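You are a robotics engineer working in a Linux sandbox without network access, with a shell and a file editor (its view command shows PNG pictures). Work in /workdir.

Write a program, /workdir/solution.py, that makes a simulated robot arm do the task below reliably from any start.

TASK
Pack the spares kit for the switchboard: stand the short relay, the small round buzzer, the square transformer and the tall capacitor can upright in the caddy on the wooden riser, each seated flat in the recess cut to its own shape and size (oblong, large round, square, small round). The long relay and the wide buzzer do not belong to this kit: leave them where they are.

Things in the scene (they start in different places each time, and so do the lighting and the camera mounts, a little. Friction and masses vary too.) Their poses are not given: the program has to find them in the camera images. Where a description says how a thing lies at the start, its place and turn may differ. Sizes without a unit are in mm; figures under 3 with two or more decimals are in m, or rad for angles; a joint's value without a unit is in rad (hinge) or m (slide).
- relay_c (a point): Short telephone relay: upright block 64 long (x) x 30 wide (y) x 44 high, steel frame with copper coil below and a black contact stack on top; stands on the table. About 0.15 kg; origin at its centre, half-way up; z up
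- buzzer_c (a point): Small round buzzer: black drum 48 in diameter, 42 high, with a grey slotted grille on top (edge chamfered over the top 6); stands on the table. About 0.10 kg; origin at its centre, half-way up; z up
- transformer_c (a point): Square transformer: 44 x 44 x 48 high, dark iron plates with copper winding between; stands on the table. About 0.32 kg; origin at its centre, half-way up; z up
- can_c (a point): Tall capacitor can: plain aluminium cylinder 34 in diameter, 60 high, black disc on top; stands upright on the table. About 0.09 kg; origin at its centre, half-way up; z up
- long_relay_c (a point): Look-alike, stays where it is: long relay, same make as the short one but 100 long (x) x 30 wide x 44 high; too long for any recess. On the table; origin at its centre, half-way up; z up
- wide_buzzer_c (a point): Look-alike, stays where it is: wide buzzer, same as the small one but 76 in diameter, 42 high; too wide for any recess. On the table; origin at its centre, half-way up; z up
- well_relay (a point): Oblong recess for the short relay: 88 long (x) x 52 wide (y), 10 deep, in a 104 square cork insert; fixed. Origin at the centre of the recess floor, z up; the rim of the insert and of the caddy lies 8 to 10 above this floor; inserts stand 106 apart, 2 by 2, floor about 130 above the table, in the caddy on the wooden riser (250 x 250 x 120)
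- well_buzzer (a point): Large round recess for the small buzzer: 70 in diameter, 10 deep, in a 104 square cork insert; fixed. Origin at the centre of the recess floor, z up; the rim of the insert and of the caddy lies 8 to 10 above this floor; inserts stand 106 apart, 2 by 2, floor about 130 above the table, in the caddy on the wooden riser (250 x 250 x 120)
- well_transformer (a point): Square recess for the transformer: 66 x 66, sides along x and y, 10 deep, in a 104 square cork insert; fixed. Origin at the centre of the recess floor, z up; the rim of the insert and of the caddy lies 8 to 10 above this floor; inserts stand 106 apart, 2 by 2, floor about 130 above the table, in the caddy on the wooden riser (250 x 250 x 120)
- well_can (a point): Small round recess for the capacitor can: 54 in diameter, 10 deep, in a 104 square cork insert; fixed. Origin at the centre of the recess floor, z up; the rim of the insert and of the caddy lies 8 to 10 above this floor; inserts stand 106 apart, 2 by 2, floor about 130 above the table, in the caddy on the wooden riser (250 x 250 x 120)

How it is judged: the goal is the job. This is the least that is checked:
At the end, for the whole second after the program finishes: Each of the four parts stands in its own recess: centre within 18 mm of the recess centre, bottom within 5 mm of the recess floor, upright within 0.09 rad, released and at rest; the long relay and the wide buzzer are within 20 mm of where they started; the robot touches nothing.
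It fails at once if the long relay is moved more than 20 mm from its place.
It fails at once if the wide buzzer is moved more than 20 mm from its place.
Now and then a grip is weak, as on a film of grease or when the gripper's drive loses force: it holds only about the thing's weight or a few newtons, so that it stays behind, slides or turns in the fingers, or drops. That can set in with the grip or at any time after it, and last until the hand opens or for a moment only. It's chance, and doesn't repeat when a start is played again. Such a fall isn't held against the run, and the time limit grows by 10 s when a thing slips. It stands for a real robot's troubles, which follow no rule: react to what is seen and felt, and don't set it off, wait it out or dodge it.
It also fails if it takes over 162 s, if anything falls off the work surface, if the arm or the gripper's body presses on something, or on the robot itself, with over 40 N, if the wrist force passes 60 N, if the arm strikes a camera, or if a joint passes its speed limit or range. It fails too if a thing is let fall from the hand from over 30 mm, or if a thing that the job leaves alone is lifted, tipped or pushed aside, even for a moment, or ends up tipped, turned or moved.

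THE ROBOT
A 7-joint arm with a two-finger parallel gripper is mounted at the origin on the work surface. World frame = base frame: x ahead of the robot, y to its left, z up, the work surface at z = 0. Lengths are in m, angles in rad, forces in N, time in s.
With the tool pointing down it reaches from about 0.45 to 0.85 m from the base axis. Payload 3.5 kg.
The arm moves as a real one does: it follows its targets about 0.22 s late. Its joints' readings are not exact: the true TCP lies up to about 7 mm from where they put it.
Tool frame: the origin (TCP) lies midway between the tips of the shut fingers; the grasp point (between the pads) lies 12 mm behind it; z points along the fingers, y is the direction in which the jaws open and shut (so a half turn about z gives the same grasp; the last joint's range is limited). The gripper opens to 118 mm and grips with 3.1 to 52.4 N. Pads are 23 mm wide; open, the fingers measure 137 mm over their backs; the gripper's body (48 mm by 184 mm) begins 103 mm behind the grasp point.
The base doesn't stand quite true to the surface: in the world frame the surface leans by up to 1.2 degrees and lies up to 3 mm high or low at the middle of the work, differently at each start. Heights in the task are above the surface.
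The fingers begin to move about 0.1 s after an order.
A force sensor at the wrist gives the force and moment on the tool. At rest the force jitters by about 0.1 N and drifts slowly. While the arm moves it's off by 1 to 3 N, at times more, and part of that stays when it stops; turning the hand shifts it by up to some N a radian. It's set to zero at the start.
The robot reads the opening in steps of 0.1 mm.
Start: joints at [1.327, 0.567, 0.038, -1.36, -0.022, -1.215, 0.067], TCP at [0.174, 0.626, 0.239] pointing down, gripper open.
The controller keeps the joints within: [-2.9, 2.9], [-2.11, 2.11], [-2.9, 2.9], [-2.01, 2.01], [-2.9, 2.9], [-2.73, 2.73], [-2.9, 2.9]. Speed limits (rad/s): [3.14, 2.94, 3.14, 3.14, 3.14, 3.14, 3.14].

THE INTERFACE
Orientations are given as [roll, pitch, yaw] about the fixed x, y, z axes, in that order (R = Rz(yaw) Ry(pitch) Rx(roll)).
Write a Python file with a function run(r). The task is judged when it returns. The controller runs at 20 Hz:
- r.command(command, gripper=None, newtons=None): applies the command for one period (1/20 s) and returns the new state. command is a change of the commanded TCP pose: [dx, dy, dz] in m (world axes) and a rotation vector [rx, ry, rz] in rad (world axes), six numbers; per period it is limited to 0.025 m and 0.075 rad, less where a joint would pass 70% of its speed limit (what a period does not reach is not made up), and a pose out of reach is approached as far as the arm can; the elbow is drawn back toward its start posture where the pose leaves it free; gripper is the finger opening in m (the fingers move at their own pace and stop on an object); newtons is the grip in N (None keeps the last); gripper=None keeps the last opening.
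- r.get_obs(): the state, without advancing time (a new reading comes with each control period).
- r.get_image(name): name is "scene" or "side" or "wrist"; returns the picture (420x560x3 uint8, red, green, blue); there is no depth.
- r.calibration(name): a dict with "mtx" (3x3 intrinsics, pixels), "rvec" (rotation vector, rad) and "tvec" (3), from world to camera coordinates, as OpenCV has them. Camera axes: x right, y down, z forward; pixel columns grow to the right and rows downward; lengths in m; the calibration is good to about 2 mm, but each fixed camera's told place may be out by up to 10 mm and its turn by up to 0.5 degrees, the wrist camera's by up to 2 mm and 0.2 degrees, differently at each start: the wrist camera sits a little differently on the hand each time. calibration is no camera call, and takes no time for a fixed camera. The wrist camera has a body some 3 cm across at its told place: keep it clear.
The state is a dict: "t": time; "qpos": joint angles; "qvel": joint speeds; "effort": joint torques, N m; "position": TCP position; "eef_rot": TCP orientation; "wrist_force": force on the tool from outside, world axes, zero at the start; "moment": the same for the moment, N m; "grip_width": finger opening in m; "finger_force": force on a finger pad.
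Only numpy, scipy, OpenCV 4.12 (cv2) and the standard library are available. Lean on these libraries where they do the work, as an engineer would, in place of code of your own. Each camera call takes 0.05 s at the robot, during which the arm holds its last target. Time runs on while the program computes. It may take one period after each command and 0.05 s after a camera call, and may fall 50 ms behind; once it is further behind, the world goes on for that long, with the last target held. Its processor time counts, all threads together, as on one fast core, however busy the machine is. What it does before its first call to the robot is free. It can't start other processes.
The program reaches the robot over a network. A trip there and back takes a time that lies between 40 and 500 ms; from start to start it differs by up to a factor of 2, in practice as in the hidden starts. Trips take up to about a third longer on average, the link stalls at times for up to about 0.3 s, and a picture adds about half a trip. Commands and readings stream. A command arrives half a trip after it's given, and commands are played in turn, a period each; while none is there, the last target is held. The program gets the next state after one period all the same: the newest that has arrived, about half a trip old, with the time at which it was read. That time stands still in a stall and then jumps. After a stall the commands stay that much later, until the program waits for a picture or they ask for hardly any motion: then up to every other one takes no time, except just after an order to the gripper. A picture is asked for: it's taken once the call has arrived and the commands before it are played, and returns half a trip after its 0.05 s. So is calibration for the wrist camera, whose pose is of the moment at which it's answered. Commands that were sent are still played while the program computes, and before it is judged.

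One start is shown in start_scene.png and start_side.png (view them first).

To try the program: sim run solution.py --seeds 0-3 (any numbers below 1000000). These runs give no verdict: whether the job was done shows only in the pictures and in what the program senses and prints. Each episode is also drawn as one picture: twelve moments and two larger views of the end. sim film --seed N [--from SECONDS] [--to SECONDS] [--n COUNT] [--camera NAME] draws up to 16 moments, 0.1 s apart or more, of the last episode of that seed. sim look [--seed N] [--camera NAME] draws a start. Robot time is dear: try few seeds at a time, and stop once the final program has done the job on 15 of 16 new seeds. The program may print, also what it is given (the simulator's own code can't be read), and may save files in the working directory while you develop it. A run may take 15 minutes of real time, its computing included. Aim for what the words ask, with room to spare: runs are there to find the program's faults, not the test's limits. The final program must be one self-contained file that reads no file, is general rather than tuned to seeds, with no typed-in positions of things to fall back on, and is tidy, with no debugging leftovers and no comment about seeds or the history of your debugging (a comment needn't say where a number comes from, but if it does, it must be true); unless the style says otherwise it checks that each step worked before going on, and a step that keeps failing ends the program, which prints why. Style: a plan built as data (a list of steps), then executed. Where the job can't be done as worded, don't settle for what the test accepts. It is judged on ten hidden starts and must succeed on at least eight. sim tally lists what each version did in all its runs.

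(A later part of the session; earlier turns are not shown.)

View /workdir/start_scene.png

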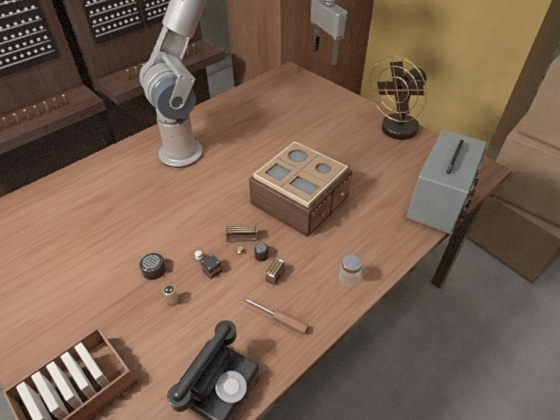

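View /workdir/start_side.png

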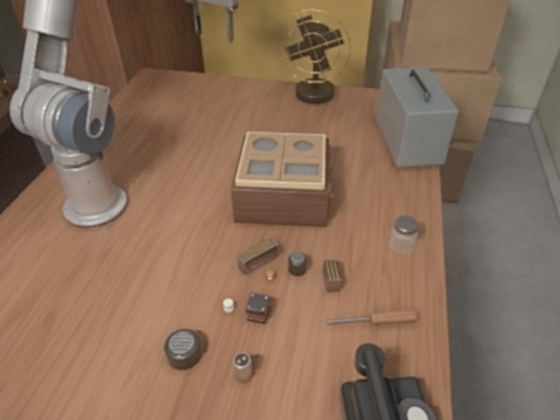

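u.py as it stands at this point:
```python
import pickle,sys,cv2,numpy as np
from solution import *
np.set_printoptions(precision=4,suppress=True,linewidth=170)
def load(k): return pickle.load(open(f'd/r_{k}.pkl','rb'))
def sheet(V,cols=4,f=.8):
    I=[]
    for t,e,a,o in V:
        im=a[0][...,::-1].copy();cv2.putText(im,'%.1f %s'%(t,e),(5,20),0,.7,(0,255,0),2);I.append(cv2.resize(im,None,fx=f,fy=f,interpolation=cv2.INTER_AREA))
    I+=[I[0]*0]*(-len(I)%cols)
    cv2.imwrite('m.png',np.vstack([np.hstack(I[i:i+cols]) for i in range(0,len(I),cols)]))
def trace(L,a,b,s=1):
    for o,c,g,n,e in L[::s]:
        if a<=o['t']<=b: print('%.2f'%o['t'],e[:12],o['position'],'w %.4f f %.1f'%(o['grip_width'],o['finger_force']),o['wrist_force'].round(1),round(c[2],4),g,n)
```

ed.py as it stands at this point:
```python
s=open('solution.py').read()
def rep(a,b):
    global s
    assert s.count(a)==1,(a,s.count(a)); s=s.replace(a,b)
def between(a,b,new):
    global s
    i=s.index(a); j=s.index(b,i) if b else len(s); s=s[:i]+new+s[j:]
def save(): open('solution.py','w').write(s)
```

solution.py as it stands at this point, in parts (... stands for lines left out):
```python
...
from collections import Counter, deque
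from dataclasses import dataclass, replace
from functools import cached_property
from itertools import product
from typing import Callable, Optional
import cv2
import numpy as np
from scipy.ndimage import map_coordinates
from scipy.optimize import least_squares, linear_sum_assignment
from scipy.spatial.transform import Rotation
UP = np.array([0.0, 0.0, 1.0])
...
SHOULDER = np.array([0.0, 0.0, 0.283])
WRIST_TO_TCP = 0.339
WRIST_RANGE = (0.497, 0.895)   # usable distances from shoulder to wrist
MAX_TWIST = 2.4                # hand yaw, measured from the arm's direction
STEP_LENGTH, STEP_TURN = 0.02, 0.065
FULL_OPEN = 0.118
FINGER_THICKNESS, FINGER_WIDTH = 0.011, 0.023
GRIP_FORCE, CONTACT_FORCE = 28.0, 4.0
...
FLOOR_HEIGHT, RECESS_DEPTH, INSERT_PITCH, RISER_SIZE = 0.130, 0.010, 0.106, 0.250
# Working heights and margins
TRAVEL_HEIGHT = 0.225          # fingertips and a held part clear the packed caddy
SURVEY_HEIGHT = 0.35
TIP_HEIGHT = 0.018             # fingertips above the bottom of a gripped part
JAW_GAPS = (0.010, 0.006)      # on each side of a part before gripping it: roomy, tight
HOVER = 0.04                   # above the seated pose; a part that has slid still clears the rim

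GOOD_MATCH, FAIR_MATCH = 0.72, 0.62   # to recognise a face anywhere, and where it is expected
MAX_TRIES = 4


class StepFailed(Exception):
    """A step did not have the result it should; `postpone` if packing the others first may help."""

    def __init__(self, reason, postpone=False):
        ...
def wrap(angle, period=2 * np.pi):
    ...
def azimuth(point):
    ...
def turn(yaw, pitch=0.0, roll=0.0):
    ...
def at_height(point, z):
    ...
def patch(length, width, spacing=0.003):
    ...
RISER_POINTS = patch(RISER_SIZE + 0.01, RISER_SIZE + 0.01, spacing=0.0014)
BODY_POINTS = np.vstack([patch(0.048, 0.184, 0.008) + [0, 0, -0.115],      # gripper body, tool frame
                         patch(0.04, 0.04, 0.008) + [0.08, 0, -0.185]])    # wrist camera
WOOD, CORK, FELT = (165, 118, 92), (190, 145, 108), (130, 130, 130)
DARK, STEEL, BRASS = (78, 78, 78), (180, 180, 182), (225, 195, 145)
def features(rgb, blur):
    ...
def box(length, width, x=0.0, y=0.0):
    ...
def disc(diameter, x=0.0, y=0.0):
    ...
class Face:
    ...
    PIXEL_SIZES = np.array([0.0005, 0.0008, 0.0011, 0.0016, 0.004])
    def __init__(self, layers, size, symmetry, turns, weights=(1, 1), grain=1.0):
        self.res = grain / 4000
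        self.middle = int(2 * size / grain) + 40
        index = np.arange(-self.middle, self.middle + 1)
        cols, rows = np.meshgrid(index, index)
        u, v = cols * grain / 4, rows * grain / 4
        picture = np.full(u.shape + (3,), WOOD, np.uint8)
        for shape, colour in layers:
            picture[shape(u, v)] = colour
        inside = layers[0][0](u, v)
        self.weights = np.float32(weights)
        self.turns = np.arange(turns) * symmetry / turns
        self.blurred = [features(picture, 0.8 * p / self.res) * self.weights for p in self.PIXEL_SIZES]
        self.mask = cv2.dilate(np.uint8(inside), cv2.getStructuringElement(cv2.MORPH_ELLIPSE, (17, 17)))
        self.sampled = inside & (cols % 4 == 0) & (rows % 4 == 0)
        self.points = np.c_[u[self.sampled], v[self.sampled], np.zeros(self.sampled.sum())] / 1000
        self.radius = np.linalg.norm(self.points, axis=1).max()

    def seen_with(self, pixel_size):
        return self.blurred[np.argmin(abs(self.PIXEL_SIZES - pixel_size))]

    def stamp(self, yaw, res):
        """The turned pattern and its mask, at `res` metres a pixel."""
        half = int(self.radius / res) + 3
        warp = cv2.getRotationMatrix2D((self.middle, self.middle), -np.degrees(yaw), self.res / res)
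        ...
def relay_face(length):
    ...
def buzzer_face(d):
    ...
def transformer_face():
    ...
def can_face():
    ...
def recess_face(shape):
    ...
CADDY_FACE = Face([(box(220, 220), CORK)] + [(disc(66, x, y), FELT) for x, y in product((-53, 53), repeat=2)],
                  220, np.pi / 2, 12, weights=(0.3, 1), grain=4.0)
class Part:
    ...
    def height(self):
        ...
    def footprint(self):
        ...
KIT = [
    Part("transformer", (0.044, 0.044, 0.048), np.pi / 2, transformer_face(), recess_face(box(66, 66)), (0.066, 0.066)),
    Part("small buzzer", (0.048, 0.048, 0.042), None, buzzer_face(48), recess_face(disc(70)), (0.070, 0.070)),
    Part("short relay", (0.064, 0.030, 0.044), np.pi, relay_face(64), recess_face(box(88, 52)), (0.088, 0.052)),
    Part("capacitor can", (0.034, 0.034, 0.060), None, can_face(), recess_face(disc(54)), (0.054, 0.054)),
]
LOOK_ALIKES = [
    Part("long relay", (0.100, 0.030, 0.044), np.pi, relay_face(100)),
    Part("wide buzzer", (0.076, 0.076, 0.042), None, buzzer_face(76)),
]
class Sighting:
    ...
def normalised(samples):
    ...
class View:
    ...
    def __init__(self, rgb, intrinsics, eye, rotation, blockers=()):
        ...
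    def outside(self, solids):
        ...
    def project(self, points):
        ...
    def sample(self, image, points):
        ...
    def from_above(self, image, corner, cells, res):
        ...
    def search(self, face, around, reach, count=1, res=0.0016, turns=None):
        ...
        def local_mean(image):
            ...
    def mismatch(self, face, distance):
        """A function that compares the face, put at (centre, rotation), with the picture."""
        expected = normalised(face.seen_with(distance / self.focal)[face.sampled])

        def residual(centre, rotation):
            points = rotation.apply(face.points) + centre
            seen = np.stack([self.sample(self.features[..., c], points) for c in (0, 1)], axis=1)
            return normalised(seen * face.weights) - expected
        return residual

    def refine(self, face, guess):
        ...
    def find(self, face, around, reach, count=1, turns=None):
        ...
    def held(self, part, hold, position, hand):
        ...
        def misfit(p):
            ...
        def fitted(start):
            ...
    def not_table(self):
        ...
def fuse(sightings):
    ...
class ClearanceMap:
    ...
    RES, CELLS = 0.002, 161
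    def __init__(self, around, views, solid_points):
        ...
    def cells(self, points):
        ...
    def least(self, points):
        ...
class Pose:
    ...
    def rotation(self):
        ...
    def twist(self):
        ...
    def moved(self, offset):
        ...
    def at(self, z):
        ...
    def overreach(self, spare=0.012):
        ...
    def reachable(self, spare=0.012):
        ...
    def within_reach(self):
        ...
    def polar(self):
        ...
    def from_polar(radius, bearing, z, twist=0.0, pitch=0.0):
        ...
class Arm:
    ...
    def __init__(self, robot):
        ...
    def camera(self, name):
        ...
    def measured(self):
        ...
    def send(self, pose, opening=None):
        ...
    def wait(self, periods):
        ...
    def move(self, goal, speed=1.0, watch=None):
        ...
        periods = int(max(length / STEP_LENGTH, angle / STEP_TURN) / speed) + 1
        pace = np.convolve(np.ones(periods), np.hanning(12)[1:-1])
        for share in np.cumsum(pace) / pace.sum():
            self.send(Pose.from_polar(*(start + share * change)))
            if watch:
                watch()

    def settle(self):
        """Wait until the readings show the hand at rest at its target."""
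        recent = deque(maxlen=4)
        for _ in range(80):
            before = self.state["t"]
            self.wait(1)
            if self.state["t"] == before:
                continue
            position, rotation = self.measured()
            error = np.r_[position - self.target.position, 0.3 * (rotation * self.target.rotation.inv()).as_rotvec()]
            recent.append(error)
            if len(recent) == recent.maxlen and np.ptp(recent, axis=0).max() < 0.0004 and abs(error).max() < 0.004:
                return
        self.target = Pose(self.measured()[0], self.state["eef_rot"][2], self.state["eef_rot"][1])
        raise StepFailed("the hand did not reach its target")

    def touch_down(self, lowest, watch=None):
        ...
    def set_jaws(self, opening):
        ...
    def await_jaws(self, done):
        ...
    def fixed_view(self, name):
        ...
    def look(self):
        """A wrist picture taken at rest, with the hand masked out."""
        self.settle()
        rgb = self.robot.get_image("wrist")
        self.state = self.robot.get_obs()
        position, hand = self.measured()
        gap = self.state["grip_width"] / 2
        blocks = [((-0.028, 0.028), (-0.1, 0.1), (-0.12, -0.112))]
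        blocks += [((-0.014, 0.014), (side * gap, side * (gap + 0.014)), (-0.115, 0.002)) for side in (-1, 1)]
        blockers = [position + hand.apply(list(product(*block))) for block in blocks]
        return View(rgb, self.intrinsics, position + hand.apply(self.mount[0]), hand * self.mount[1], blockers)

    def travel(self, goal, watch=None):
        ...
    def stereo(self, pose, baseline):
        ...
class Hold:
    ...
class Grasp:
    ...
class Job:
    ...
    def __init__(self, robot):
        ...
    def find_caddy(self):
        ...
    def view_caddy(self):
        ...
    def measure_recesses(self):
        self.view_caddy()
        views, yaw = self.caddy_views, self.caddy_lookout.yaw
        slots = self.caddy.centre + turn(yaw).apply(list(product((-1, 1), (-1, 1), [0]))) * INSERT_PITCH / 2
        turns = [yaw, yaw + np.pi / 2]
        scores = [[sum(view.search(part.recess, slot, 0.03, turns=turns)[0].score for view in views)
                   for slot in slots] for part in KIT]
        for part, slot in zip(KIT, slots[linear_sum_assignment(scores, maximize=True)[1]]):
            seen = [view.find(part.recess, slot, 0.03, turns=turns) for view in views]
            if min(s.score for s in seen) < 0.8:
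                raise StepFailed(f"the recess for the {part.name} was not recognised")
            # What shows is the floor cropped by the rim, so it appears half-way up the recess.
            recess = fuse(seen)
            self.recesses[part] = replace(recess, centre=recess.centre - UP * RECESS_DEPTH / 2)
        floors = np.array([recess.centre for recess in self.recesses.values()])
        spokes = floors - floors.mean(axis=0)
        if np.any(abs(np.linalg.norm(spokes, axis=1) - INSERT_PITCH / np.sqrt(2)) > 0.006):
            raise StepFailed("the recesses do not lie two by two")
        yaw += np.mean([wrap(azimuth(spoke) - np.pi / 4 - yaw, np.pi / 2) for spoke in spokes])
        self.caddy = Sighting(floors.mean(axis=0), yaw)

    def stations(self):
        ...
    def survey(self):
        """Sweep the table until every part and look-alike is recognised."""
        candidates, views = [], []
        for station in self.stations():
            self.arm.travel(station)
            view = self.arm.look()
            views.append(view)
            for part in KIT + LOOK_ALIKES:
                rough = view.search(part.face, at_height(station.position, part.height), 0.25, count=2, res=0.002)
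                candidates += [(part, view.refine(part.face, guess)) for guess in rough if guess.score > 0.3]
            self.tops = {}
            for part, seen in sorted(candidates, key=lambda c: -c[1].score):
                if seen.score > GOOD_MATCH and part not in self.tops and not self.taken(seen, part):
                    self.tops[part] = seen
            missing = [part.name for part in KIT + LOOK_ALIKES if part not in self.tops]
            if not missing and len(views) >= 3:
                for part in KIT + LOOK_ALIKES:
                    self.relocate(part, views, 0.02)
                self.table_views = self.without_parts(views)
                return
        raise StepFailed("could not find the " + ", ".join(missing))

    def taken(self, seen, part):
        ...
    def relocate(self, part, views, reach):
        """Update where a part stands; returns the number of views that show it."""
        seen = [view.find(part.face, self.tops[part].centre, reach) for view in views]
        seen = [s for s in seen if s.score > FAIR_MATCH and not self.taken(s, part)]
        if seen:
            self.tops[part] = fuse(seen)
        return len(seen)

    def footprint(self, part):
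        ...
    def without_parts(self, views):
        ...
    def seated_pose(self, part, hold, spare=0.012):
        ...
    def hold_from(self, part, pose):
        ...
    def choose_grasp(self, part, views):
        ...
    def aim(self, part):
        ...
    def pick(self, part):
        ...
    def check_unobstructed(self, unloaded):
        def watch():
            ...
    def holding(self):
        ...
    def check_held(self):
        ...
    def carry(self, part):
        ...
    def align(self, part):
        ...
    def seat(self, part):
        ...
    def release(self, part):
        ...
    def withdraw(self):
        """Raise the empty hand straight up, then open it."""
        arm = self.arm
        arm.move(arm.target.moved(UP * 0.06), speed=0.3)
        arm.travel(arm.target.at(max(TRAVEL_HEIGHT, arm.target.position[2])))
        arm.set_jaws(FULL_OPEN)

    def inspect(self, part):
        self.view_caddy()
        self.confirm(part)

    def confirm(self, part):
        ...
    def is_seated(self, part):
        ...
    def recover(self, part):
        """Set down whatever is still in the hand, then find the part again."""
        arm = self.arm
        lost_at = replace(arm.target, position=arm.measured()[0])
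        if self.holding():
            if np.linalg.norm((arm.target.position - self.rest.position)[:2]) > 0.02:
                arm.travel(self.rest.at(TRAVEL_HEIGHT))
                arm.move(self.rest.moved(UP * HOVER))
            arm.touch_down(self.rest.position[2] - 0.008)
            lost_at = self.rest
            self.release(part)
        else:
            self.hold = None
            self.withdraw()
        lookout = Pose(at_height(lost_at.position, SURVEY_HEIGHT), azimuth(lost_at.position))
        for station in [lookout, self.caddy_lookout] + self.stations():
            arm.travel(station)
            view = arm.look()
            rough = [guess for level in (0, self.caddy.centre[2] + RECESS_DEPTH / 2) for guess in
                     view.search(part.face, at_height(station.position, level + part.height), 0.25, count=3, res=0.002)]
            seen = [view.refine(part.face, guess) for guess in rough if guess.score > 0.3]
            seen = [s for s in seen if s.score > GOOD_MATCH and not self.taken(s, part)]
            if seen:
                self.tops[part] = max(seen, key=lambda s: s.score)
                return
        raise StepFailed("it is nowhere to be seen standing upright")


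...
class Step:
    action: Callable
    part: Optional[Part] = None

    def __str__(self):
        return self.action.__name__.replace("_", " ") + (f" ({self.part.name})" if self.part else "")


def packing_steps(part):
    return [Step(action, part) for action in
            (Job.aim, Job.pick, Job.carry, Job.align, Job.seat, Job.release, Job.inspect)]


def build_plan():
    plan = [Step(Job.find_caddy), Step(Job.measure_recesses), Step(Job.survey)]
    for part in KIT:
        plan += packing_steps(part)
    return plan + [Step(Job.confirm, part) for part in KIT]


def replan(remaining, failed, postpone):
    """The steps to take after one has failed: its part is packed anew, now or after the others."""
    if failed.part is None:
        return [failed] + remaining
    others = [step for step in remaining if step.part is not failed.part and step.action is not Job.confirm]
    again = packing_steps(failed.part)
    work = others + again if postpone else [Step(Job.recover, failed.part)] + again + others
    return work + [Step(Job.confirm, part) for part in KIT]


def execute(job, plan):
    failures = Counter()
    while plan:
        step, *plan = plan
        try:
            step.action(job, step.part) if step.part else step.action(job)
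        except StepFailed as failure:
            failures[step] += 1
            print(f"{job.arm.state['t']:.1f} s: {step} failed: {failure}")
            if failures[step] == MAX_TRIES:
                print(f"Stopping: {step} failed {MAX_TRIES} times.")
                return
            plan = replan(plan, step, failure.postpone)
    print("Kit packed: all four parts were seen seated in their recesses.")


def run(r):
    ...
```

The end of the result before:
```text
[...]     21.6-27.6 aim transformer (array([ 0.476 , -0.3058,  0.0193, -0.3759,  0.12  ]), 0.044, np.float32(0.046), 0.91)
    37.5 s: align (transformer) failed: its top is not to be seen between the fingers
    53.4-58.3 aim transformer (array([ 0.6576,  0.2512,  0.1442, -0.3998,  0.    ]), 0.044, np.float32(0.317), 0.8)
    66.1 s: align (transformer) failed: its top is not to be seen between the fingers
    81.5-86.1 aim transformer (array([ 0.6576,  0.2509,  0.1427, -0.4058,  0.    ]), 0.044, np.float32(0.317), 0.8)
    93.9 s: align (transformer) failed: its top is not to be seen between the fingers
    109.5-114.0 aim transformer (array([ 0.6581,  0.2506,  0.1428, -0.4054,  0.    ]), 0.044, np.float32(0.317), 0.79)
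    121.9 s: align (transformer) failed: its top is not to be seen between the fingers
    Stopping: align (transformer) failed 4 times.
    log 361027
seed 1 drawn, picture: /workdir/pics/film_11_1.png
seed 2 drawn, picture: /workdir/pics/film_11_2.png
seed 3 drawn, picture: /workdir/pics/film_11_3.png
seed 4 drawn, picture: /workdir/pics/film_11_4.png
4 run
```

```bash
cd /workdir; cat > t6.py <<'E'
from u import *
ims=[]
for k in (361812,382113,367469,361027):
  V,L=load(k)
  t,e,a,o=[v for v in V if v[1].startswith('align')][0]
  v=View(*a);p=KIT[0];hand=Rotation.from_euler('xyz',o['eef_rot']);c=o['position']+hand.apply([0,0,-.03])
  s=v.refine(p.face,Sighting(c,o['eef_rot'][2]));print(s.score,s.centre-c,1-.5*np.sum(v.mismatch(p.face,.17)(s.centre,turn(s.yaw))**2))
  print(v.held(p,Hold(np.array([0,0,-.03]),0,o['eef_rot'][1]),o['position'],hand))
  im=a[0].copy()
  for u in v.project(turn(o['eef_rot'][2]).apply(patch(.044,.044,.03))+c): cv2.circle(im,np.int32(u),1,(0,255,0),-1)
  f=v.features
  ims.append(np.vstack([cv2.resize(x[200:340,200:380],None,fx=2.4,fy=2.4) for x in (im,np.uint8(np.clip(f[...,1]*200+50,0,255))[...,None].repeat(3,2))]))
  for t,e,a,o in V:
    if e.startswith('recover') and t<66:
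      v=View(*a);r=v.search(p.face,at_height(o['position'],.18),.25,count=3,res=.002);print(round(t),[(round(g.score,2),round(float(v.refine(p.face,g).score),2)) for g in r],r[0].centre)
cv2.imwrite('m.png',np.hstack(ims)[...,::-1])
E
python3 t6.py
```

View /workdir/m.png

```text
0.4650791918606088 [-0.0005 -0.0003 -0.0013] 0.5369803536638874
None
0.3599705284435821 [-0.0007  0.001   0.0014] 0.41707149416811307
None
0.4946768394600235 [-0.0011 -0.0005 -0.0052] 0.5631809853326906
None
0.47048373084954115 [-0.0034  0.0007 -0.0003] 0.5406612238931621
None
```

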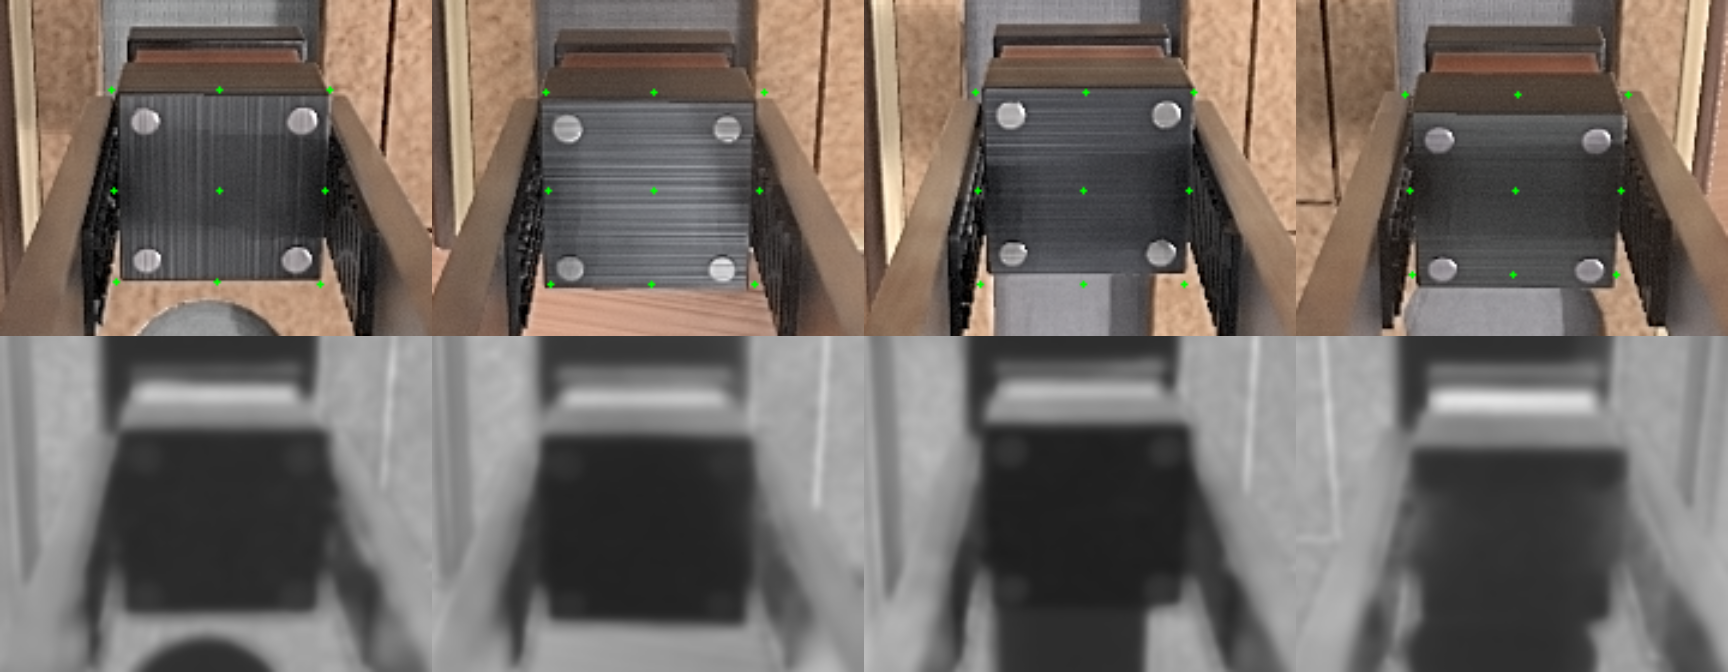

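```bash
cd /workdir; cat > p2.py <<'E'
from ed import *
rep('''        self.sampled = inside & (cols % 4 == 0) & (rows % 4 == 0)
''','''        self.sampled = (cv2.erode(np.uint8(inside), np.ones((9, 9))) > 0) & (cols % 4 == 2) & (rows % 4 == 2)
''')
rep('''
    def seen_with(''','''        x, y, _ = self.points.T / self.radius
        self.shading = np.linalg.qr(np.c_[np.ones_like(x), x, y, x * x, x * y, y * y])[0]

    def pattern(self, samples):
        """Samples taken at `points`, without smooth shading and at unit contrast."""
        return normalised(samples - self.shading @ (self.shading.T @ samples))

    def seen_with(''')
rep("expected = normalised(","expected = face.pattern(")
rep("return normalised(seen * face.weights)","return face.pattern(seen * face.weights)")
rep('''                self.tops[part] = max(seen, key=lambda s: s.score)
                return
''','''                self.tops[part] = max(seen, key=lambda s: s.score)
                return [Step(Job.inspect, part)] if self.is_seated(part) else packing_steps(part)
''')
rep("then find the part again.","find the part again and return the steps it needs.")
rep('''    again = packing_steps(failed.part)
    work = others + again if postpone else [Step(Job.recover, failed.part)] + again + others
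''','''    work = others + packing_steps(failed.part) if postpone else [Step(Job.recover, failed.part)] + others
''')
rep('''            step.action(job, step.part) if step.part else step.action(job)
''','''            further = step.action(job, step.part) if step.part else step.action(job)
            plan = (further or []) + plan
''')
save()
E
python3 p2.py; cat > t7.py <<'E'
from u import *
for k in (361812,382113,367469,361027):
  V,L=load(k);print(k)
  p=KIT[0]
  for t,e,a,o in V:
    v=View(*a)
    if e.startswith('align'):
      hand=Rotation.from_euler('xyz',o['eef_rot']);h=v.held(p,Hold(np.array([0,0,-.03]),0,o['eef_rot'][1]),o['position'],hand)
      print('  held',h, h and 1-.5*np.sum(v.mismatch(p.face,.17)(o['position']+hand.apply(h.top),hand*turn(0,h.pitch,np.pi).inv()*turn(h.yaw))**2))
    if e.startswith('release') and t<66:
      r=v.search(p.face,at_height(o['position'],.18),.25,count=3,res=.002);print('  ',round(t),[(round(g.score,2),round(float(v.refine(p.face,g).score),2)) for g in r],r[0].centre)
  for p in KIT+LOOK_ALIKES:
    C=[]
    for t,e,a,o in V:
      if e.startswith('survey'):
        v=View(*a);C+=[(g.score,v.refine(p.face,g)) for g in v.search(p.face,at_height(o['position'],p.height),.25,count=3,res=.002)]
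    b=max(C,key=lambda c:c[1].score)[1];T=lambda c:np.linalg.norm((c[1].centre-b.centre)[:2])<.015
    print('  ',p.name,b.centre,[(round(c[0],2),round(float(c[1].score),2)) for c in C if T(c)],'false %.2f %.2f'%(max(c[0] for c in C if not T(c)),max(c[1].score for c in C if not T(c))))
E
python3 t7.py
```

```text
361812
  held Hold(top=array([-0.001 ,  0.0006, -0.0286]), yaw=np.float64(0.003905437233823384), pitch=np.float64(0.012167441157156745)) 0.8639902177496845
   44 [(0.54, 0.9), (0.49, 0.0), (0.41, 0.11)] [0.5661 0.3403 0.18  ]
   46 [(0.59, 0.0), (0.5, 0.24), (0.4, 0.07)] [0.4712 0.3323 0.18  ]
   49 [(0.5, 0.0), (0.49, 0.0), (0.43, 0.0)] [0.5901 0.2088 0.18  ]
   51 [(0.45, 0.09), (0.38, 0.01), (0.31, 0.13)] [ 0.6147 -0.1173  0.18  ]
   54 [(0.45, 0.1), (0.37, 0.14), (0.36, 0.17)] [ 0.5897 -0.1696  0.18  ]
   57 [(0.35, 0.09), (0.3, 0.0), (0.29, 0.0)] [ 0.4234 -0.321   0.18  ]
   59 [(0.4, 0.11), (0.35, 0.07), (0.32, 0.14)] [ 0.6331 -0.1959  0.18  ]
   62 [(0.43, 0.12), (0.36, 0.1), (0.33, 0.07)] [ 0.6726 -0.0972  0.18  ]
   66 [(0.59, 0.9), (0.41, 0.0), (0.38, 0.0)] [0.5677 0.3412 0.18  ]
  held Hold(top=array([-0.0009,  0.0002, -0.0279]), yaw=np.float64(0.006431062637688267), pitch=np.float64(0.018730022030253455)) 0.8566114927625867
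  held Hold(top=array([-0.0008,  0.0002, -0.0284]), yaw=np.float64(0.0097402369237244), pitch=np.float64(0.015797497273253438)) 0.8560204432865757
   transformer [ 0.5537 -0.0204  0.0468] [(0.72, 0.94), (0.7, 0.94)] false 0.47 0.30
   small buzzer [ 0.6331 -0.093   0.0373] [(0.67, 0.88), (0.77, 0.85), (0.79, 0.92)] false 0.51 0.26
   short relay [ 0.5297 -0.2511  0.0359] [(0.66, 0.96), (0.77, 0.97), (0.79, 0.96)] false 0.72 0.92
   capacitor can [ 0.6395 -0.1719  0.066 ] [(0.81, 0.94), (0.8, 0.94), (0.74, 0.93)] false 0.38 0.51
   long relay [ 0.4707 -0.3478  0.0344] [(0.71, 0.96), (0.81, 0.97)] false 0.44 0.63
   wide buzzer [ 0.4463 -0.237   0.0358] [(0.62, 0.82), (0.73, 0.87), (0.85, 0.9)] false 0.37 0.29
382113
  held Hold(top=array([-0.0008, -0.0017, -0.0322]), yaw=np.float64(-0.003051654521225466), pitch=np.float64(0.032515561675544286)) 0.8107845848590954
   44 [(0.67, 0.0), (0.51, 0.0), (0.47, 0.49)] [0.4933 0.3218 0.18  ]
   47 [(0.69, 0.0), (0.6, 0.93), (0.5, 0.19)] [0.4973 0.3141 0.18  ]
  held Hold(top=array([-0.0007, -0.0013, -0.027 ]), yaw=np.float64(-0.0001292823052908119), pitch=np.float64(0.003323667923452964)) 0.8169254674754038
  held Hold(top=array([-0.001 , -0.0013, -0.0281]), yaw=np.float64(0.00038389439964290245), pitch=np.float64(0.004740051858300207)) 0.8148717924930586
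  held Hold(top=array([ 0.0003, -0.0013, -0.0321]), yaw=np.float64(0.00018114717031732794), pitch=np.float64(0.0005202299280738489)) 0.8050199847922208
   transformer [ 0.6924 -0.0161  0.0421] [(0.63, 0.94), (0.67, 0.94)] false 0.50 0.27
   small buzzer [ 0.5637 -0.2563  0.0451] [(0.46, 0.29), (0.75, 0.87), (0.82, 0.87)] false 0.51 0.24
   short relay [ 0.4902 -0.106   0.0402] [(0.69, 0.96), (0.79, 0.97), (0.79, 0.97)] false 0.61 0.91
   capacitor can [ 0.5093 -0.4179  0.07  ] [(0.84, 0.94)] false 0.38 0.27
   long relay [0.4338 0.0056 0.0442] [(0.54, 0.97)] false 0.45 0.65
   wide buzzer [ 0.5792 -0.3547  0.0335] [(0.75, 0.88), (0.83, 0.89)] false 0.44 0.16
367469
  held Hold(top=array([-0.0002,  0.0007, -0.0267]), yaw=np.float64(0.004918928160878305), pitch=np.float64(-0.0024507427384314467)) 0.8556747114203014
   41 [(0.56, 0.91), (0.53, 0.0), (0.52, 0.11)] [0.5613 0.2388 0.18  ]
  held Hold(top=array([-0.0003,  0.0004, -0.0327]), yaw=np.float64(0.004224934212506682), pitch=np.float64(0.005702202691512793)) 0.8569622875207317
   63 [(0.58, 0.92), (0.53, 0.0), (0.52, 0.11)] [0.5613 0.2389 0.18  ]
  held Hold(top=array([-0.0003,  0.0004, -0.0328]), yaw=np.float64(0.003820218533603607), pitch=np.float64(0.004559850279377879)) 0.847351616788601
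  held Hold(top=array([-0.0009,  0.0004, -0.0293]), yaw=np.float64(0.0034377135348474105), pitch=np.float64(-0.0037410427982263058)) 0.8516236756625203
   transformer [ 0.4836 -0.2904  0.0427] [(0.55, 0.93), (0.78, 0.95)] false 0.54 0.20
   small buzzer [ 0.5056 -0.4514  0.0296] [(0.71, 0.86)] false 0.56 0.28
   short relay [ 0.5656 -0.1253  0.0386] [(0.75, 0.98), (0.81, 0.98), (0.83, 0.96)] false 0.79 0.92
   capacitor can [ 0.4196 -0.2305  0.0651] [(0.35, 0.0), (0.85, 0.97), (0.81, 0.95)] false 0.38 0.44
   long relay [ 0.6363 -0.062   0.0398] [(0.76, 0.98), (0.87, 0.97), (0.8, 0.94)] false 0.53 0.70
   wide buzzer [ 0.4177 -0.3657  0.0309] [(0.62, 0.85), (0.75, 0.87)] false 0.50 0.36
361027
  held Hold(top=array([-0.005 ,  0.0003, -0.0275]), yaw=np.float64(-0.0007051597530561482), pitch=np.float64(0.10093853694100291)) 0.8464703481175085
   48 [(0.61, 0.0), (0.48, 0.91), (0.48, 0.1)] [0.6613 0.258  0.18  ]
   50 [(0.6, 0.0), (0.42, 0.17), (0.42, 0.34)] [0.648  0.2644 0.18  ]
   53 [(0.66, 0.0), (0.61, 0.89), (0.52, 0.04)] [0.6481 0.2349 0.18  ]
  held Hold(top=array([-0.0007, -0.0001, -0.0293]), yaw=np.float64(-0.0015507860504279849), pitch=np.float64(-0.010017508852458307)) 0.8724074748669217
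  held Hold(top=array([-0.    ,  0.0001, -0.031 ]), yaw=np.float64(6.554432788886537e-05), pitch=np.float64(-0.010678676163572286)) 0.8734920311713581
  held Hold(top=array([-0.0001,  0.0001, -0.0308]), yaw=np.float64(-0.000602998569348024), pitch=np.float64(-0.011203940555909737)) 0.8758954320646344
   transformer [ 0.4536 -0.1437  0.0489] [(0.62, 0.93), (0.69, 0.95), (0.75, 0.95), (0.65, 0.95)] false 0.50 0.17
   small buzzer [ 0.4069 -0.306   0.0415] [(0.63, 0.77), (0.77, 0.8), (0.79, 0.67), (0.73, 0.82)] false 0.63 0.29
   short relay [ 0.5972 -0.3134  0.0408] [(0.75, 0.96), (0.76, 0.96), (0.88, 0.97)] false 0.68 0.91
   capacitor can [ 0.6207 -0.1578  0.0573] [(0.8, 0.94), (0.81, 0.94), (0.85, 0.94), (0.83, 0.95)] false 0.41 0.47
   long relay [ 0.6439 -0.3771  0.0386] [(0.77, 0.97)] false 0.50 0.68
   wide buzzer [ 0.4416 -0.0229  0.0417] [(0.72, 0.86), (0.83, 0.91)] false 0.54 0.38
```

```bash
cd /workdir; cat >> u.py <<'E'
def timeline(L,a=0,b=999):
    import itertools
    out=[]
    for e,g in itertools.groupby([l for l in L if a<=l[0]['t']<=b],key=lambda l:l[4]):
        g=list(g);print('%.1f'%g[0][0]['t'],e,[('w' if k else 'M')+str(len(list(x))) for k,x in itertools.groupby(g,key=lambda l:abs(l[1]).max()<1e-9)])
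E
python3 -c "
from u import *
V,L=load(361027);timeline(L,0,48)
for o,c,g,n,e in L:
  if 23.5<o['t']<27.5: print('%.2f'%o['t'],o['position'],o['eef_rot'],abs(o['qvel']).max().round(2),abs(c).max().round(4))
"
```

```text
0.7 measure_recesses  ['M34', 'w24', 'M18', 'w20']
6.5 survey  ['M19', 'w19', 'M17', 'w31', 'M17', 'w30', 'M17', 'w29', 'M22', 'w16']
23.2 aim transformer ['M23', 'w14', 'M17', 'w24']
27.7 pick transformer ['w1', 'M30', 'w17', 'M30', 'w17']
32.4 carry transformer ['M77']
36.3 align transformer ['w19']
37.8 recover transformer ['w5', 'M117']
43.9 release transformer ['w8', 'M30', 'w11', 'M16', 'w18']
23.55 [ 0.5617 -0.3834  0.3508] [ 3.1415 -0.0002 -0.6006] 0.02 0.0121
23.60 [ 0.5606 -0.3827  0.3495] [ 3.1413  0.0032 -0.6021] 0.17 0.0134
23.65 [ 0.5586 -0.3803  0.3459] [ 3.1407  0.008  -0.6032] 0.36 0.0139
23.70 [ 0.5561 -0.3759  0.3418] [ 3.1394  0.012  -0.6036] 0.5 0.0139
23.75 [ 0.5521 -0.3694  0.3375] [ 3.1387  0.0164 -0.6058] 0.65 0.0136
23.80 [ 0.5469 -0.3608  0.3324] [ 3.1388  0.0213 -0.6093] 0.8 0.0133
23.85 [ 0.5402 -0.3506  0.3266] [ 3.1385  0.0269 -0.6138] 0.91 0.0131
23.90 [ 0.5325 -0.339   0.32  ] [ 3.1383  0.0334 -0.6185] 0.98 0.0128
23.95 [ 0.5239 -0.3265  0.3126] [ 3.1381  0.0404 -0.6237] 1.02 0.0123
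24.00 [ 0.5147 -0.3134  0.3048] [ 3.1381  0.0479 -0.629 ] 1.04 0.0114
24.05 [ 0.5048 -0.3002  0.2966] [ 3.138   0.0557 -0.6347] 1.03 0.0099
24.10 [ 0.4945 -0.287   0.2882] [ 3.138   0.0638 -0.6406] 1.02 0.0082
24.15 [ 0.4838 -0.274   0.2795] [ 3.1379  0.0721 -0.6466] 1.01 0.0061
24.20 [ 0.473  -0.2612  0.2709] [ 3.138   0.0804 -0.6526] 0.97 0.004
24.25 [ 0.462  -0.249   0.2625] [ 3.1379  0.0885 -0.6585] 0.92 0.0021
24.30 [ 0.4515 -0.2377  0.2546] [ 3.1378  0.0963 -0.664 ] 0.83 0.0008
24.35 [ 0.4417 -0.2276  0.2475] [ 3.1377  0.1033 -0.669 ] 0.72 0.0002
24.40 [ 0.4332 -0.2191  0.2415] [ 3.1376  0.1093 -0.6732] 0.59 0.0
24.45 [ 0.4263 -0.2125  0.2366] [ 3.1374  0.1142 -0.6768] 0.46 0.0
24.50 [ 0.421  -0.2075  0.2329] [ 3.1373  0.1177 -0.6795] 0.33 0.0
24.55 [ 0.4174 -0.204   0.2303] [ 3.1374  0.12   -0.6817] 0.23 0.0
24.60 [ 0.415  -0.2017  0.2284] [ 3.1384  0.1209 -0.6842] 0.16 0.0
24.65 [ 0.4132 -0.2003  0.2272] [ 3.1388  0.1214 -0.6867] 0.1 0.0
24.70 [ 0.412  -0.1995  0.2265] [ 3.1392  0.1215 -0.6885] 0.07 0.0
24.75 [ 0.4112 -0.199   0.2261] [ 3.1396  0.1214 -0.6899] 0.04 0.0
24.80 [ 0.4107 -0.1986  0.2259] [ 3.1399  0.1211 -0.6907] 0.03 0.0
24.85 [ 0.4104 -0.1983  0.2258] [ 3.1402  0.1209 -0.6912] 0.02 0.0
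24.90 [ 0.4102 -0.1981  0.2257] [ 3.1405  0.1208 -0.6916] 0.02 0.0
24.95 [ 0.41   -0.1979  0.2257] [ 3.1407  0.1206 -0.692 ] 0.02 0.0
25.00 [ 0.4099 -0.1978  0.2257] [ 3.1408  0.1204 -0.6924] 0.02 0.0
25.05 [ 0.4099 -0.1977  0.2257] [ 3.1409  0.1203 -0.6926] 0.02 0.0
25.32 [ 0.4096 -0.1975  0.2258] [ 3.1412  0.12   -0.6936] 0.01 0.0002
25.38 [ 0.4096 -0.1975  0.2258] [ 3.1413  0.12   -0.6934] 0.01 0.0008
25.43 [ 0.4096 -0.1974  0.2258] [ 3.1413  0.12   -0.6932] 0.01 0.0021
25.48 [ 0.4096 -0.1974  0.2258] [ 3.1414  0.1199 -0.693 ] 0.0 0.004
25.52 [ 0.4096 -0.1974  0.2258] [ 3.1414  0.1199 -0.6929] 0.0 0.0062
25.57 [ 0.4097 -0.1973  0.2258] [ 3.1414  0.1199 -0.6928] 0.01 0.0082
25.62 [ 0.4099 -0.1968  0.2258] [ 3.1416  0.12   -0.6917] 0.03 0.0103
25.68 [ 0.4104 -0.1957  0.2258] [ 3.1414  0.1201 -0.6922] 0.11 0.0121
25.73 [ 0.4113 -0.1938  0.2258] [ 3.1407  0.1201 -0.6948] 0.17 0.0131
25.77 [ 0.414  -0.1912  0.2261] [ 3.1402  0.1187 -0.6984] 0.26 0.0131
25.82 [ 0.4198 -0.1876  0.2266] [ 3.1402  0.1153 -0.7012] 0.34 0.0121
25.88 [ 0.428  -0.1813  0.2268] [ 3.1409  0.1126 -0.7017] 0.42 0.0102
25.93 [ 0.4367 -0.1725  0.2267] [ 3.1412  0.1126 -0.7012] 0.49 0.0077
25.98 [ 0.4462 -0.1623  0.2265] [ 3.1413  0.113  -0.7004] 0.53 0.005
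26.02 [ 0.4559 -0.151   0.2264] [ 3.1415  0.1132 -0.6994] 0.54 0.0027
26.07 [ 0.4652 -0.1394  0.2262] [-3.1413  0.1134 -0.6981] 0.51 0.0011
26.12 [ 0.4737 -0.1283  0.2261] [-3.141   0.1136 -0.6967] 0.46 0.0002
26.18 [ 0.4808 -0.1182  0.2259] [-3.1407  0.1139 -0.6954] 0.39 0.0
26.23 [ 0.4863 -0.1099  0.2258] [-3.1406  0.1142 -0.6942] 0.3 0.0
26.27 [ 0.4904 -0.1034  0.2258] [-3.1407  0.1148 -0.6937] 0.23 0.0
26.32 [ 0.4932 -0.0987  0.2259] [-3.1409  0.1158 -0.6932] 0.16 0.0
26.38 [ 0.4952 -0.0956  0.226 ] [-3.1411  0.1165 -0.693 ] 0.1 0.0
26.43 [ 0.4965 -0.0936  0.226 ] [-3.1412  0.117  -0.6931] 0.06 0.0
26.48 [ 0.4973 -0.0925  0.226 ] [-3.1414  0.1176 -0.6935] 0.04 0.0
26.52 [ 0.4978 -0.0918  0.2259] [-3.1415  0.1181 -0.6937] 0.02 0.0
26.57 [ 0.4982 -0.0912  0.2259] [-3.1415  0.1184 -0.6936] 0.02 0.0
26.62 [ 0.4985 -0.0907  0.2259] [-3.1413  0.1188 -0.6933] 0.02 0.0
26.68 [ 0.4988 -0.0902  0.2259] [-3.1412  0.1192 -0.6927] 0.02 0.0
26.73 [ 0.499  -0.0898  0.2258] [-3.141   0.1195 -0.6921] 0.01 0.0
26.77 [ 0.4992 -0.0893  0.2258] [-3.1408  0.1198 -0.6915] 0.01 0.0
26.82 [ 0.4993 -0.0888  0.2257] [-3.1407  0.1201 -0.6909] 0.01 0.0
26.88 [ 0.4995 -0.0884  0.2257] [-3.1404  0.1203 -0.6903] 0.01 0.0
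26.93 [ 0.4997 -0.0879  0.2256] [-3.1402  0.1205 -0.6897] 0.01 0.0
26.98 [ 0.4997 -0.0877  0.2256] [-3.1402  0.1207 -0.6895] 0.02 0.0
27.03 [ 0.4996 -0.088   0.2256] [-3.1405  0.1206 -0.6905] 0.04 0.0
27.07 [ 0.4995 -0.0884  0.2256] [-3.1409  0.1205 -0.6916] 0.03 0.0
27.12 [ 0.4993 -0.0888  0.2257] [-3.1411  0.1203 -0.6919] 0.03 0.0
27.18 [ 0.4992 -0.0891  0.2257] [-3.1413  0.1202 -0.6923] 0.02 0.0
27.23 [ 0.4992 -0.0892  0.2257] [-3.1414  0.1201 -0.6924] 0.02 0.0
27.27 [ 0.4992 -0.0893  0.2257] [-3.1414  0.1201 -0.6923] 0.02 0.0
27.32 [ 0.4991 -0.0894  0.2257] [-3.1415  0.1201 -0.6925] 0.02 0.0
```

```bash
cd /workdir; cat > p3.py <<'E'
from ed import *
rep('''    def settle(self):
        """Wait until the readings show the hand at rest at its target."""
        recent = deque(maxlen=4)''','''    def settle(self, drift=0.0015):
        """Wait until the hand is at its target and three readings differ by less than `drift`."""
        recent = deque(maxlen=3)''')
rep(".max() < 0.0004 and",".max() < drift and")
rep('''masked out."""
        self.settle()''','''masked out."""
        self.settle(drift=0.0005)''')
rep('''        arm.travel(arm.target.at(max(TRAVEL_HEIGHT, arm.target.position[2])))
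        arm.set_jaws(FULL_OPEN)
''','''        arm.set_jaws(FULL_OPEN)
        arm.move(arm.target.at(max(TRAVEL_HEIGHT + 0.04, arm.target.position[2])).within_reach())
''')
rep('''        self.view_caddy()
        self.confirm(part)''','''        self.arm.travel(replace(self.arm.target, position=at_height(self.recesses[part].centre, TRAVEL_HEIGHT + 0.04)))
        self.caddy_views = [self.arm.look()]
        self.confirm(part)''')
rep('''        arm.move(arm.target.at(max(TRAVEL_HEIGHT + 0.04, arm.target.position[2])).within_reach())
''','')
rep("arm.move(arm.target.moved(UP * 0.06), speed=0.3)\n        arm.set","arm.move(arm.target.moved(UP * 0.085), speed=0.35)\n        arm.set")
rep("    return plan + [Step(Job.confirm, part) for part in KIT]","    return plan + FINAL_CHECK")
rep("    return work + [Step(Job.confirm, part) for part in KIT]","    return work + FINAL_CHECK")
rep("and step.action is not Job.confirm]","and step not in FINAL_CHECK]")
rep("def packing_steps","FINAL_CHECK = [Step(Job.view_caddy)] + [Step(Job.confirm, part) for part in KIT]\n\n\ndef packing_steps")
rep('''            for part, seen in sorted(candidates, key=lambda c: -c[1].score):''','''            # The short relay's drawing also fits one end of the long relay, so look-alikes get a head start.
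            for part, seen in sorted(candidates, key=lambda c: -c[1].score - 0.1 * (c[0] in LOOK_ALIKES)):''')
rep("GOOD_MATCH, FAIR_MATCH = 0.72, 0.62","GOOD_MATCH, FAIR_MATCH = 0.74, 0.62")
rep("view.find(part.face, self.tops[part].centre, reach) for","view.find(part.face, self.tops[part].centre, reach, count=2) for")
save()
E
python3 p3.py; cat solution.py dbg_tail.py > dbg.py; sim run dbg.py --seeds 1-4
```

```text
seed 1: ran (98.58 s, 4.88 s of it while the program computed)
  peaks (forces smoothed over 0.04 s; joint_speed as a share of its limit): {'wrist_N': 40.26, 'joint_speed': 0.35}
  printed:
    0.1-4.9 measure_recesses  ([(array([0.395 , 0.3033, 0.128 ]), 0.99)], np.float64(0.15334364454473012))
    4.9-13.2 survey  ([('long re', 0.97), ('wide bu', 0.89), ('short r', 0.97), ('capacit', 0.94), ('transfo', 0.94), ('small b', 0.89)], 3)
    13.2-19.6 aim transformer (array([ 0.6935, -0.0214,  0.0096, -2.2636,  0.    ]), 0.044, np.float32(0.059), 0.95)
    HOLD [-0.0004 -0.0015 -0.0038] 0.031
    CONTACT [ 0.0004  0.0003 -0.0004]
    PLACED [0.0013 0.0014 0.0025] 0.93
    36.3-40.9 aim small buzzer (array([ 0.6209, -0.4264,  0.0171, -0.1953,  0.    ]), 0.048, np.float32(0.022), 0.92)
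    HOLD [-0.001  -0.0016  0.0041] 0.029
    CONTACT [0.0003 0.0002 0.003 ]
    PLACED [-0.0004  0.001   0.    ] 0.92
    55.6-59.6 aim short relay (array([ 0.5012, -0.2156,  0.0178,  0.0078,  0.04  ]), 0.03, np.float32(0.039), 0.95)
    HOLD [-0.0016 -0.0013  0.0042] -0.053
    CONTACT [0.0002 0.0002 0.0022]
    PLACED [-0.0004  0.0014  0.0017] 0.95
    73.6-78.4 aim capacitor can (array([ 0.6608, -0.6891,  0.0178,  0.5511,  0.    ]), 0.034, np.float32(0.02), 0.96)
    HOLD [ 0.0026 -0.0016 -0.0032] 0.005
    CONTACT [0.0002 0.0003 0.0042]
    PLACED [0.0018 0.0019 0.009 ] 0.96
    PLACED [0.0012 0.0012 0.0012] 0.94
    PLACED [-0.0001  0.0001  0.0002] 0.88
    PLACED [-0.0009  0.0008 -0.0011] 0.96
    PLACED [0.0001 0.0008 0.0016] 0.96
    Kit packed: all four parts were seen seated in their recesses.
    log 382113
seed 2: ran (94.0 s, 4.81 s of it while the program computed)
  peaks (forces smoothed over 0.04 s; joint_speed as a share of its limit): {'wrist_N': 27.04, 'joint_speed': 0.56}
  printed:
    0.0-4.6 measure_recesses  ([(array([0.5612, 0.2407, 0.1284]), 0.99)], np.float64(-0.1599499523463909))
    4.6-11.9 survey  ([('long re', 0.98), ('wide bu', 0.88), ('short r', 0.98), ('capacit', 0.95), ('transfo', 0.95), ('small b', 0.87)], 3)
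    11.9-17.5 aim transformer (array([ 0.5654, -0.5422,  0.0095,  1.1211,  0.    ]), 0.044, np.float32(0.028), 0.95)
    HOLD [ 0.0006  0.0006 -0.0006] 0.012
    CONTACT [0.0003 0.0002 0.001 ]
    PLACED [ 0.0013 -0.0009  0.0009] 0.93
    32.4-37.3 aim small buzzer (array([ 0.6773, -0.7255,  0.0087,  0.0813,  0.    ]), 0.048, np.float32(0.07), 0.89)
    HOLD [-0.0011  0.0005  0.0033] 0.031
    CONTACT [0.     0.0002 0.0018]
    PLACED [ 0.0001 -0.0013  0.0005] 0.88
    51.9-55.8 aim short relay (array([ 0.58  , -0.2189,  0.0082,  1.0105,  0.    ]), 0.064, np.float32(0.038), 0.96)
    HOLD [ 0.0016  0.0002 -0.0041] 0.025
    CONTACT [ 0.0002  0.0002 -0.002 ]
    PLACED [ 0.0001 -0.0021  0.0027] 0.93
    71.2-75.5 aim capacitor can (array([ 0.4765, -0.5066,  0.0125, -0.0226,  0.12  ]), 0.034, np.float32(0.06), 0.97)
    HOLD [ 0.0023  0.0002 -0.0036] 0.009
    CONTACT [0.     0.0002 0.0021]
    PLACED [ 0.0018 -0.001   0.007 ] 0.97
    PLACED [ 0.0015 -0.0024 -0.0003] 0.88
    PLACED [-0.0001 -0.002   0.0009] 0.87
    PLACED [-0.0019 -0.0043  0.0006] 0.95
    PLACED [-0.0004 -0.0009  0.002 ] 0.97
    Kit packed: all four parts were seen seated in their recesses.
    log 367469
seed 3: ran (129.22 s, 7.87 s of it while the program computed)
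  peaks (forces smoothed over 0.04 s; joint_speed as a share of its limit): {'wrist_N': 28.26, 'joint_speed': 0.54}
  printed:
    0.1-5.0 measure_recesses  ([(array([0.566 , 0.3421, 0.1265]), 0.99)], np.float64(0.018139543667291314))
    5.0-13.5 survey  ([('long re', 0.97), ('wide bu', 0.88), ('short r', 0.97), ('capacit', 0.94), ('transfo', 0.94), ('small b', 0.92)], 3)
    13.5-19.0 aim transformer (array([ 0.5538, -0.0342,  0.014 , -0.3606,  0.    ]), 0.044, np.float32(0.065), 0.96)
    HOLD [-0.0004  0.0003  0.0005] 0.014
    CONTACT [0.0001 0.0003 0.0021]
    PLACED [-0.0004  0.0002  0.0004] 0.93
    33.2-37.5 aim small buzzer (array([ 0.639 , -0.1473,  0.0159, -0.2853,  0.    ]), 0.048, np.float32(0.02), 0.9)
    HOLD [-0.0015  0.0002  0.0036] 0.004
    CONTACT [0.     0.0003 0.0023]
    PLACED [-0.0007  0.     -0.0014] 0.88
    51.7-56.1 aim short relay (array([ 0.5868, -0.4429,  0.01  ,  1.5568,  0.    ]), 0.03, np.float32(0.009), 0.95)
    61.2 s: carry (short relay) failed: it slipped out of the fingers
    65.6-70.3 aim short relay (array([ 0.5816, -0.4409,  0.0144, -0.0208,  0.    ]), 0.064, np.float32(0.009), 0.95)
    HOLD [0.0003 0.0001 0.0022] 0.017
    CONTACT [0.0002 0.0002 0.0042]
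    PLACED [ 0.0005  0.0006 -0.001 ] 0.92
    85.5-90.3 aim capacitor can (array([ 0.6644, -0.2596,  0.0177, -0.0099,  0.    ]), 0.034, np.float32(0.028), 0.96)
    HOLD [ 0.0017  0.     -0.0006] 0.02
    CONTACT [0.0001 0.0003 0.0047]
    PLACED [0.0005 0.0005 0.0048] 0.96
    PLACED [ 0.0006  0.0006 -0.0017] 0.87
    PLACED [-0.0005 -0.0001 -0.0006] 0.88
    PLACED [-0.0009  0.0062  0.0157] 0.93
    108.2 s: confirm (short relay) failed: it stands on the rim of its recess
    PLACED [-0.0004 -0.0003 -0.0004] 0.93
    PLACED [ 0.0004  0.0009 -0.0019] 0.87
    PLACED [-0.0005  0.0001 -0.0001] 0.89
    PLACED [-0.001   0.0064  0.0162] 0.93
    117.5 s: confirm (short relay) failed: it stands on the rim of its recess
    PLACED [-0.0002 -0.0007  0.    ] 0.93
    PLACED [ 0.0009  0.0003 -0.0022] 0.87
    PLACED [-0.0007 -0.0005 -0.0019] 0.88
    PLACED [ 0.0003 -0.0014 -0.0024] 0.93
    PLACED [-0.0005  0.0004 -0.0004] 0.96
    Kit packed: all four parts were seen seated in their recesses.
    log 361812
seed 4: ran (144.69 s, 9.72 s of it while the program computed)
  peaks (forces smoothed over 0.04 s; joint_speed as a share of its limit): {'wrist_N': 22.8, 'joint_speed': 0.41}
  printed:
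    0.1-5.4 measure_recesses  ([(array([0.6365, 0.164 , 0.1273]), 0.99)], np.float64(-0.16149411293920465))
    5.4-19.2 survey  ([('long re', 0.97), ('wide bu', 0.91), ('short r', 0.97), ('transfo', 0.96), ('capacit', 0.94), ('small b', 0.84)], 5)
    19.2-25.5 aim transformer (array([ 0.4761, -0.3065,  0.0205, -0.3744,  0.12  ]), 0.044, np.float32(0.046), 0.97)
    HOLD [-0.001   0.0001  0.003 ] -0.015
    CONTACT [0.0003 0.0002 0.0018]
    PLACED [-0.0007 -0.     -0.0013] 0.93
    39.8-44.4 aim small buzzer (array([ 0.5109, -0.6446,  0.0239,  0.0682,  0.    ]), 0.048, np.float32(0.111), 0.85)
    HOLD [-0.0019 -0.0002  0.0056] 0.035
    CONTACT [-0.0001  0.0003 -0.0009]
    PLACED [-0.0011  0.0002 -0.0024] 0.83
    59.7-64.4 aim short relay (array([ 0.6749, -0.483 ,  0.0131,  1.568 ,  0.    ]), 0.03, np.float32(0.024), 0.95)
    HOLD [-0.0003  0.0004 -0.0008] 0.028
    CONTACT [ 0.0002  0.0003 -0.0027]
    PLACED [0.0008 0.0005 0.0017] 0.95
    82.5-87.0 aim capacitor can (array([ 0.6404, -0.251 ,  0.0175, -0.0786,  0.    ]), 0.034, np.float32(0.045), 0.95)
    HOLD [ 0.0019 -0.0004 -0.0025] 0.001
    CONTACT [0.0002 0.0003 0.0034]
    PLACED [0.0013 0.0003 0.0064] 0.96
    104.6 s: confirm (transformer) failed: it does not stand in its recess
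    PLACED [-0.0004  0.0001 -0.001 ] 0.93
    117.9 s: confirm (transformer) failed: it does not stand in its recess
    PLACED [-0.0003 -0.0003 -0.0019] 0.94
    129.2 s: confirm (transformer) failed: it does not stand in its recess
    PLACED [-0.0003  0.0002 -0.0008] 0.93
    143.1 s: confirm (transformer) failed: it does not stand in its recess
    Stopping: confirm (transformer) failed 4 times.
    log 361027
seed 1 drawn, picture: /workdir/pics/film_15_1.png
seed 2 drawn, picture: /workdir/pics/film_15_2.png
seed 3 drawn, picture: /workdir/pics/film_15_3.png
seed 4 drawn, picture: /workdir/pics/film_15_4.png
4 run
```

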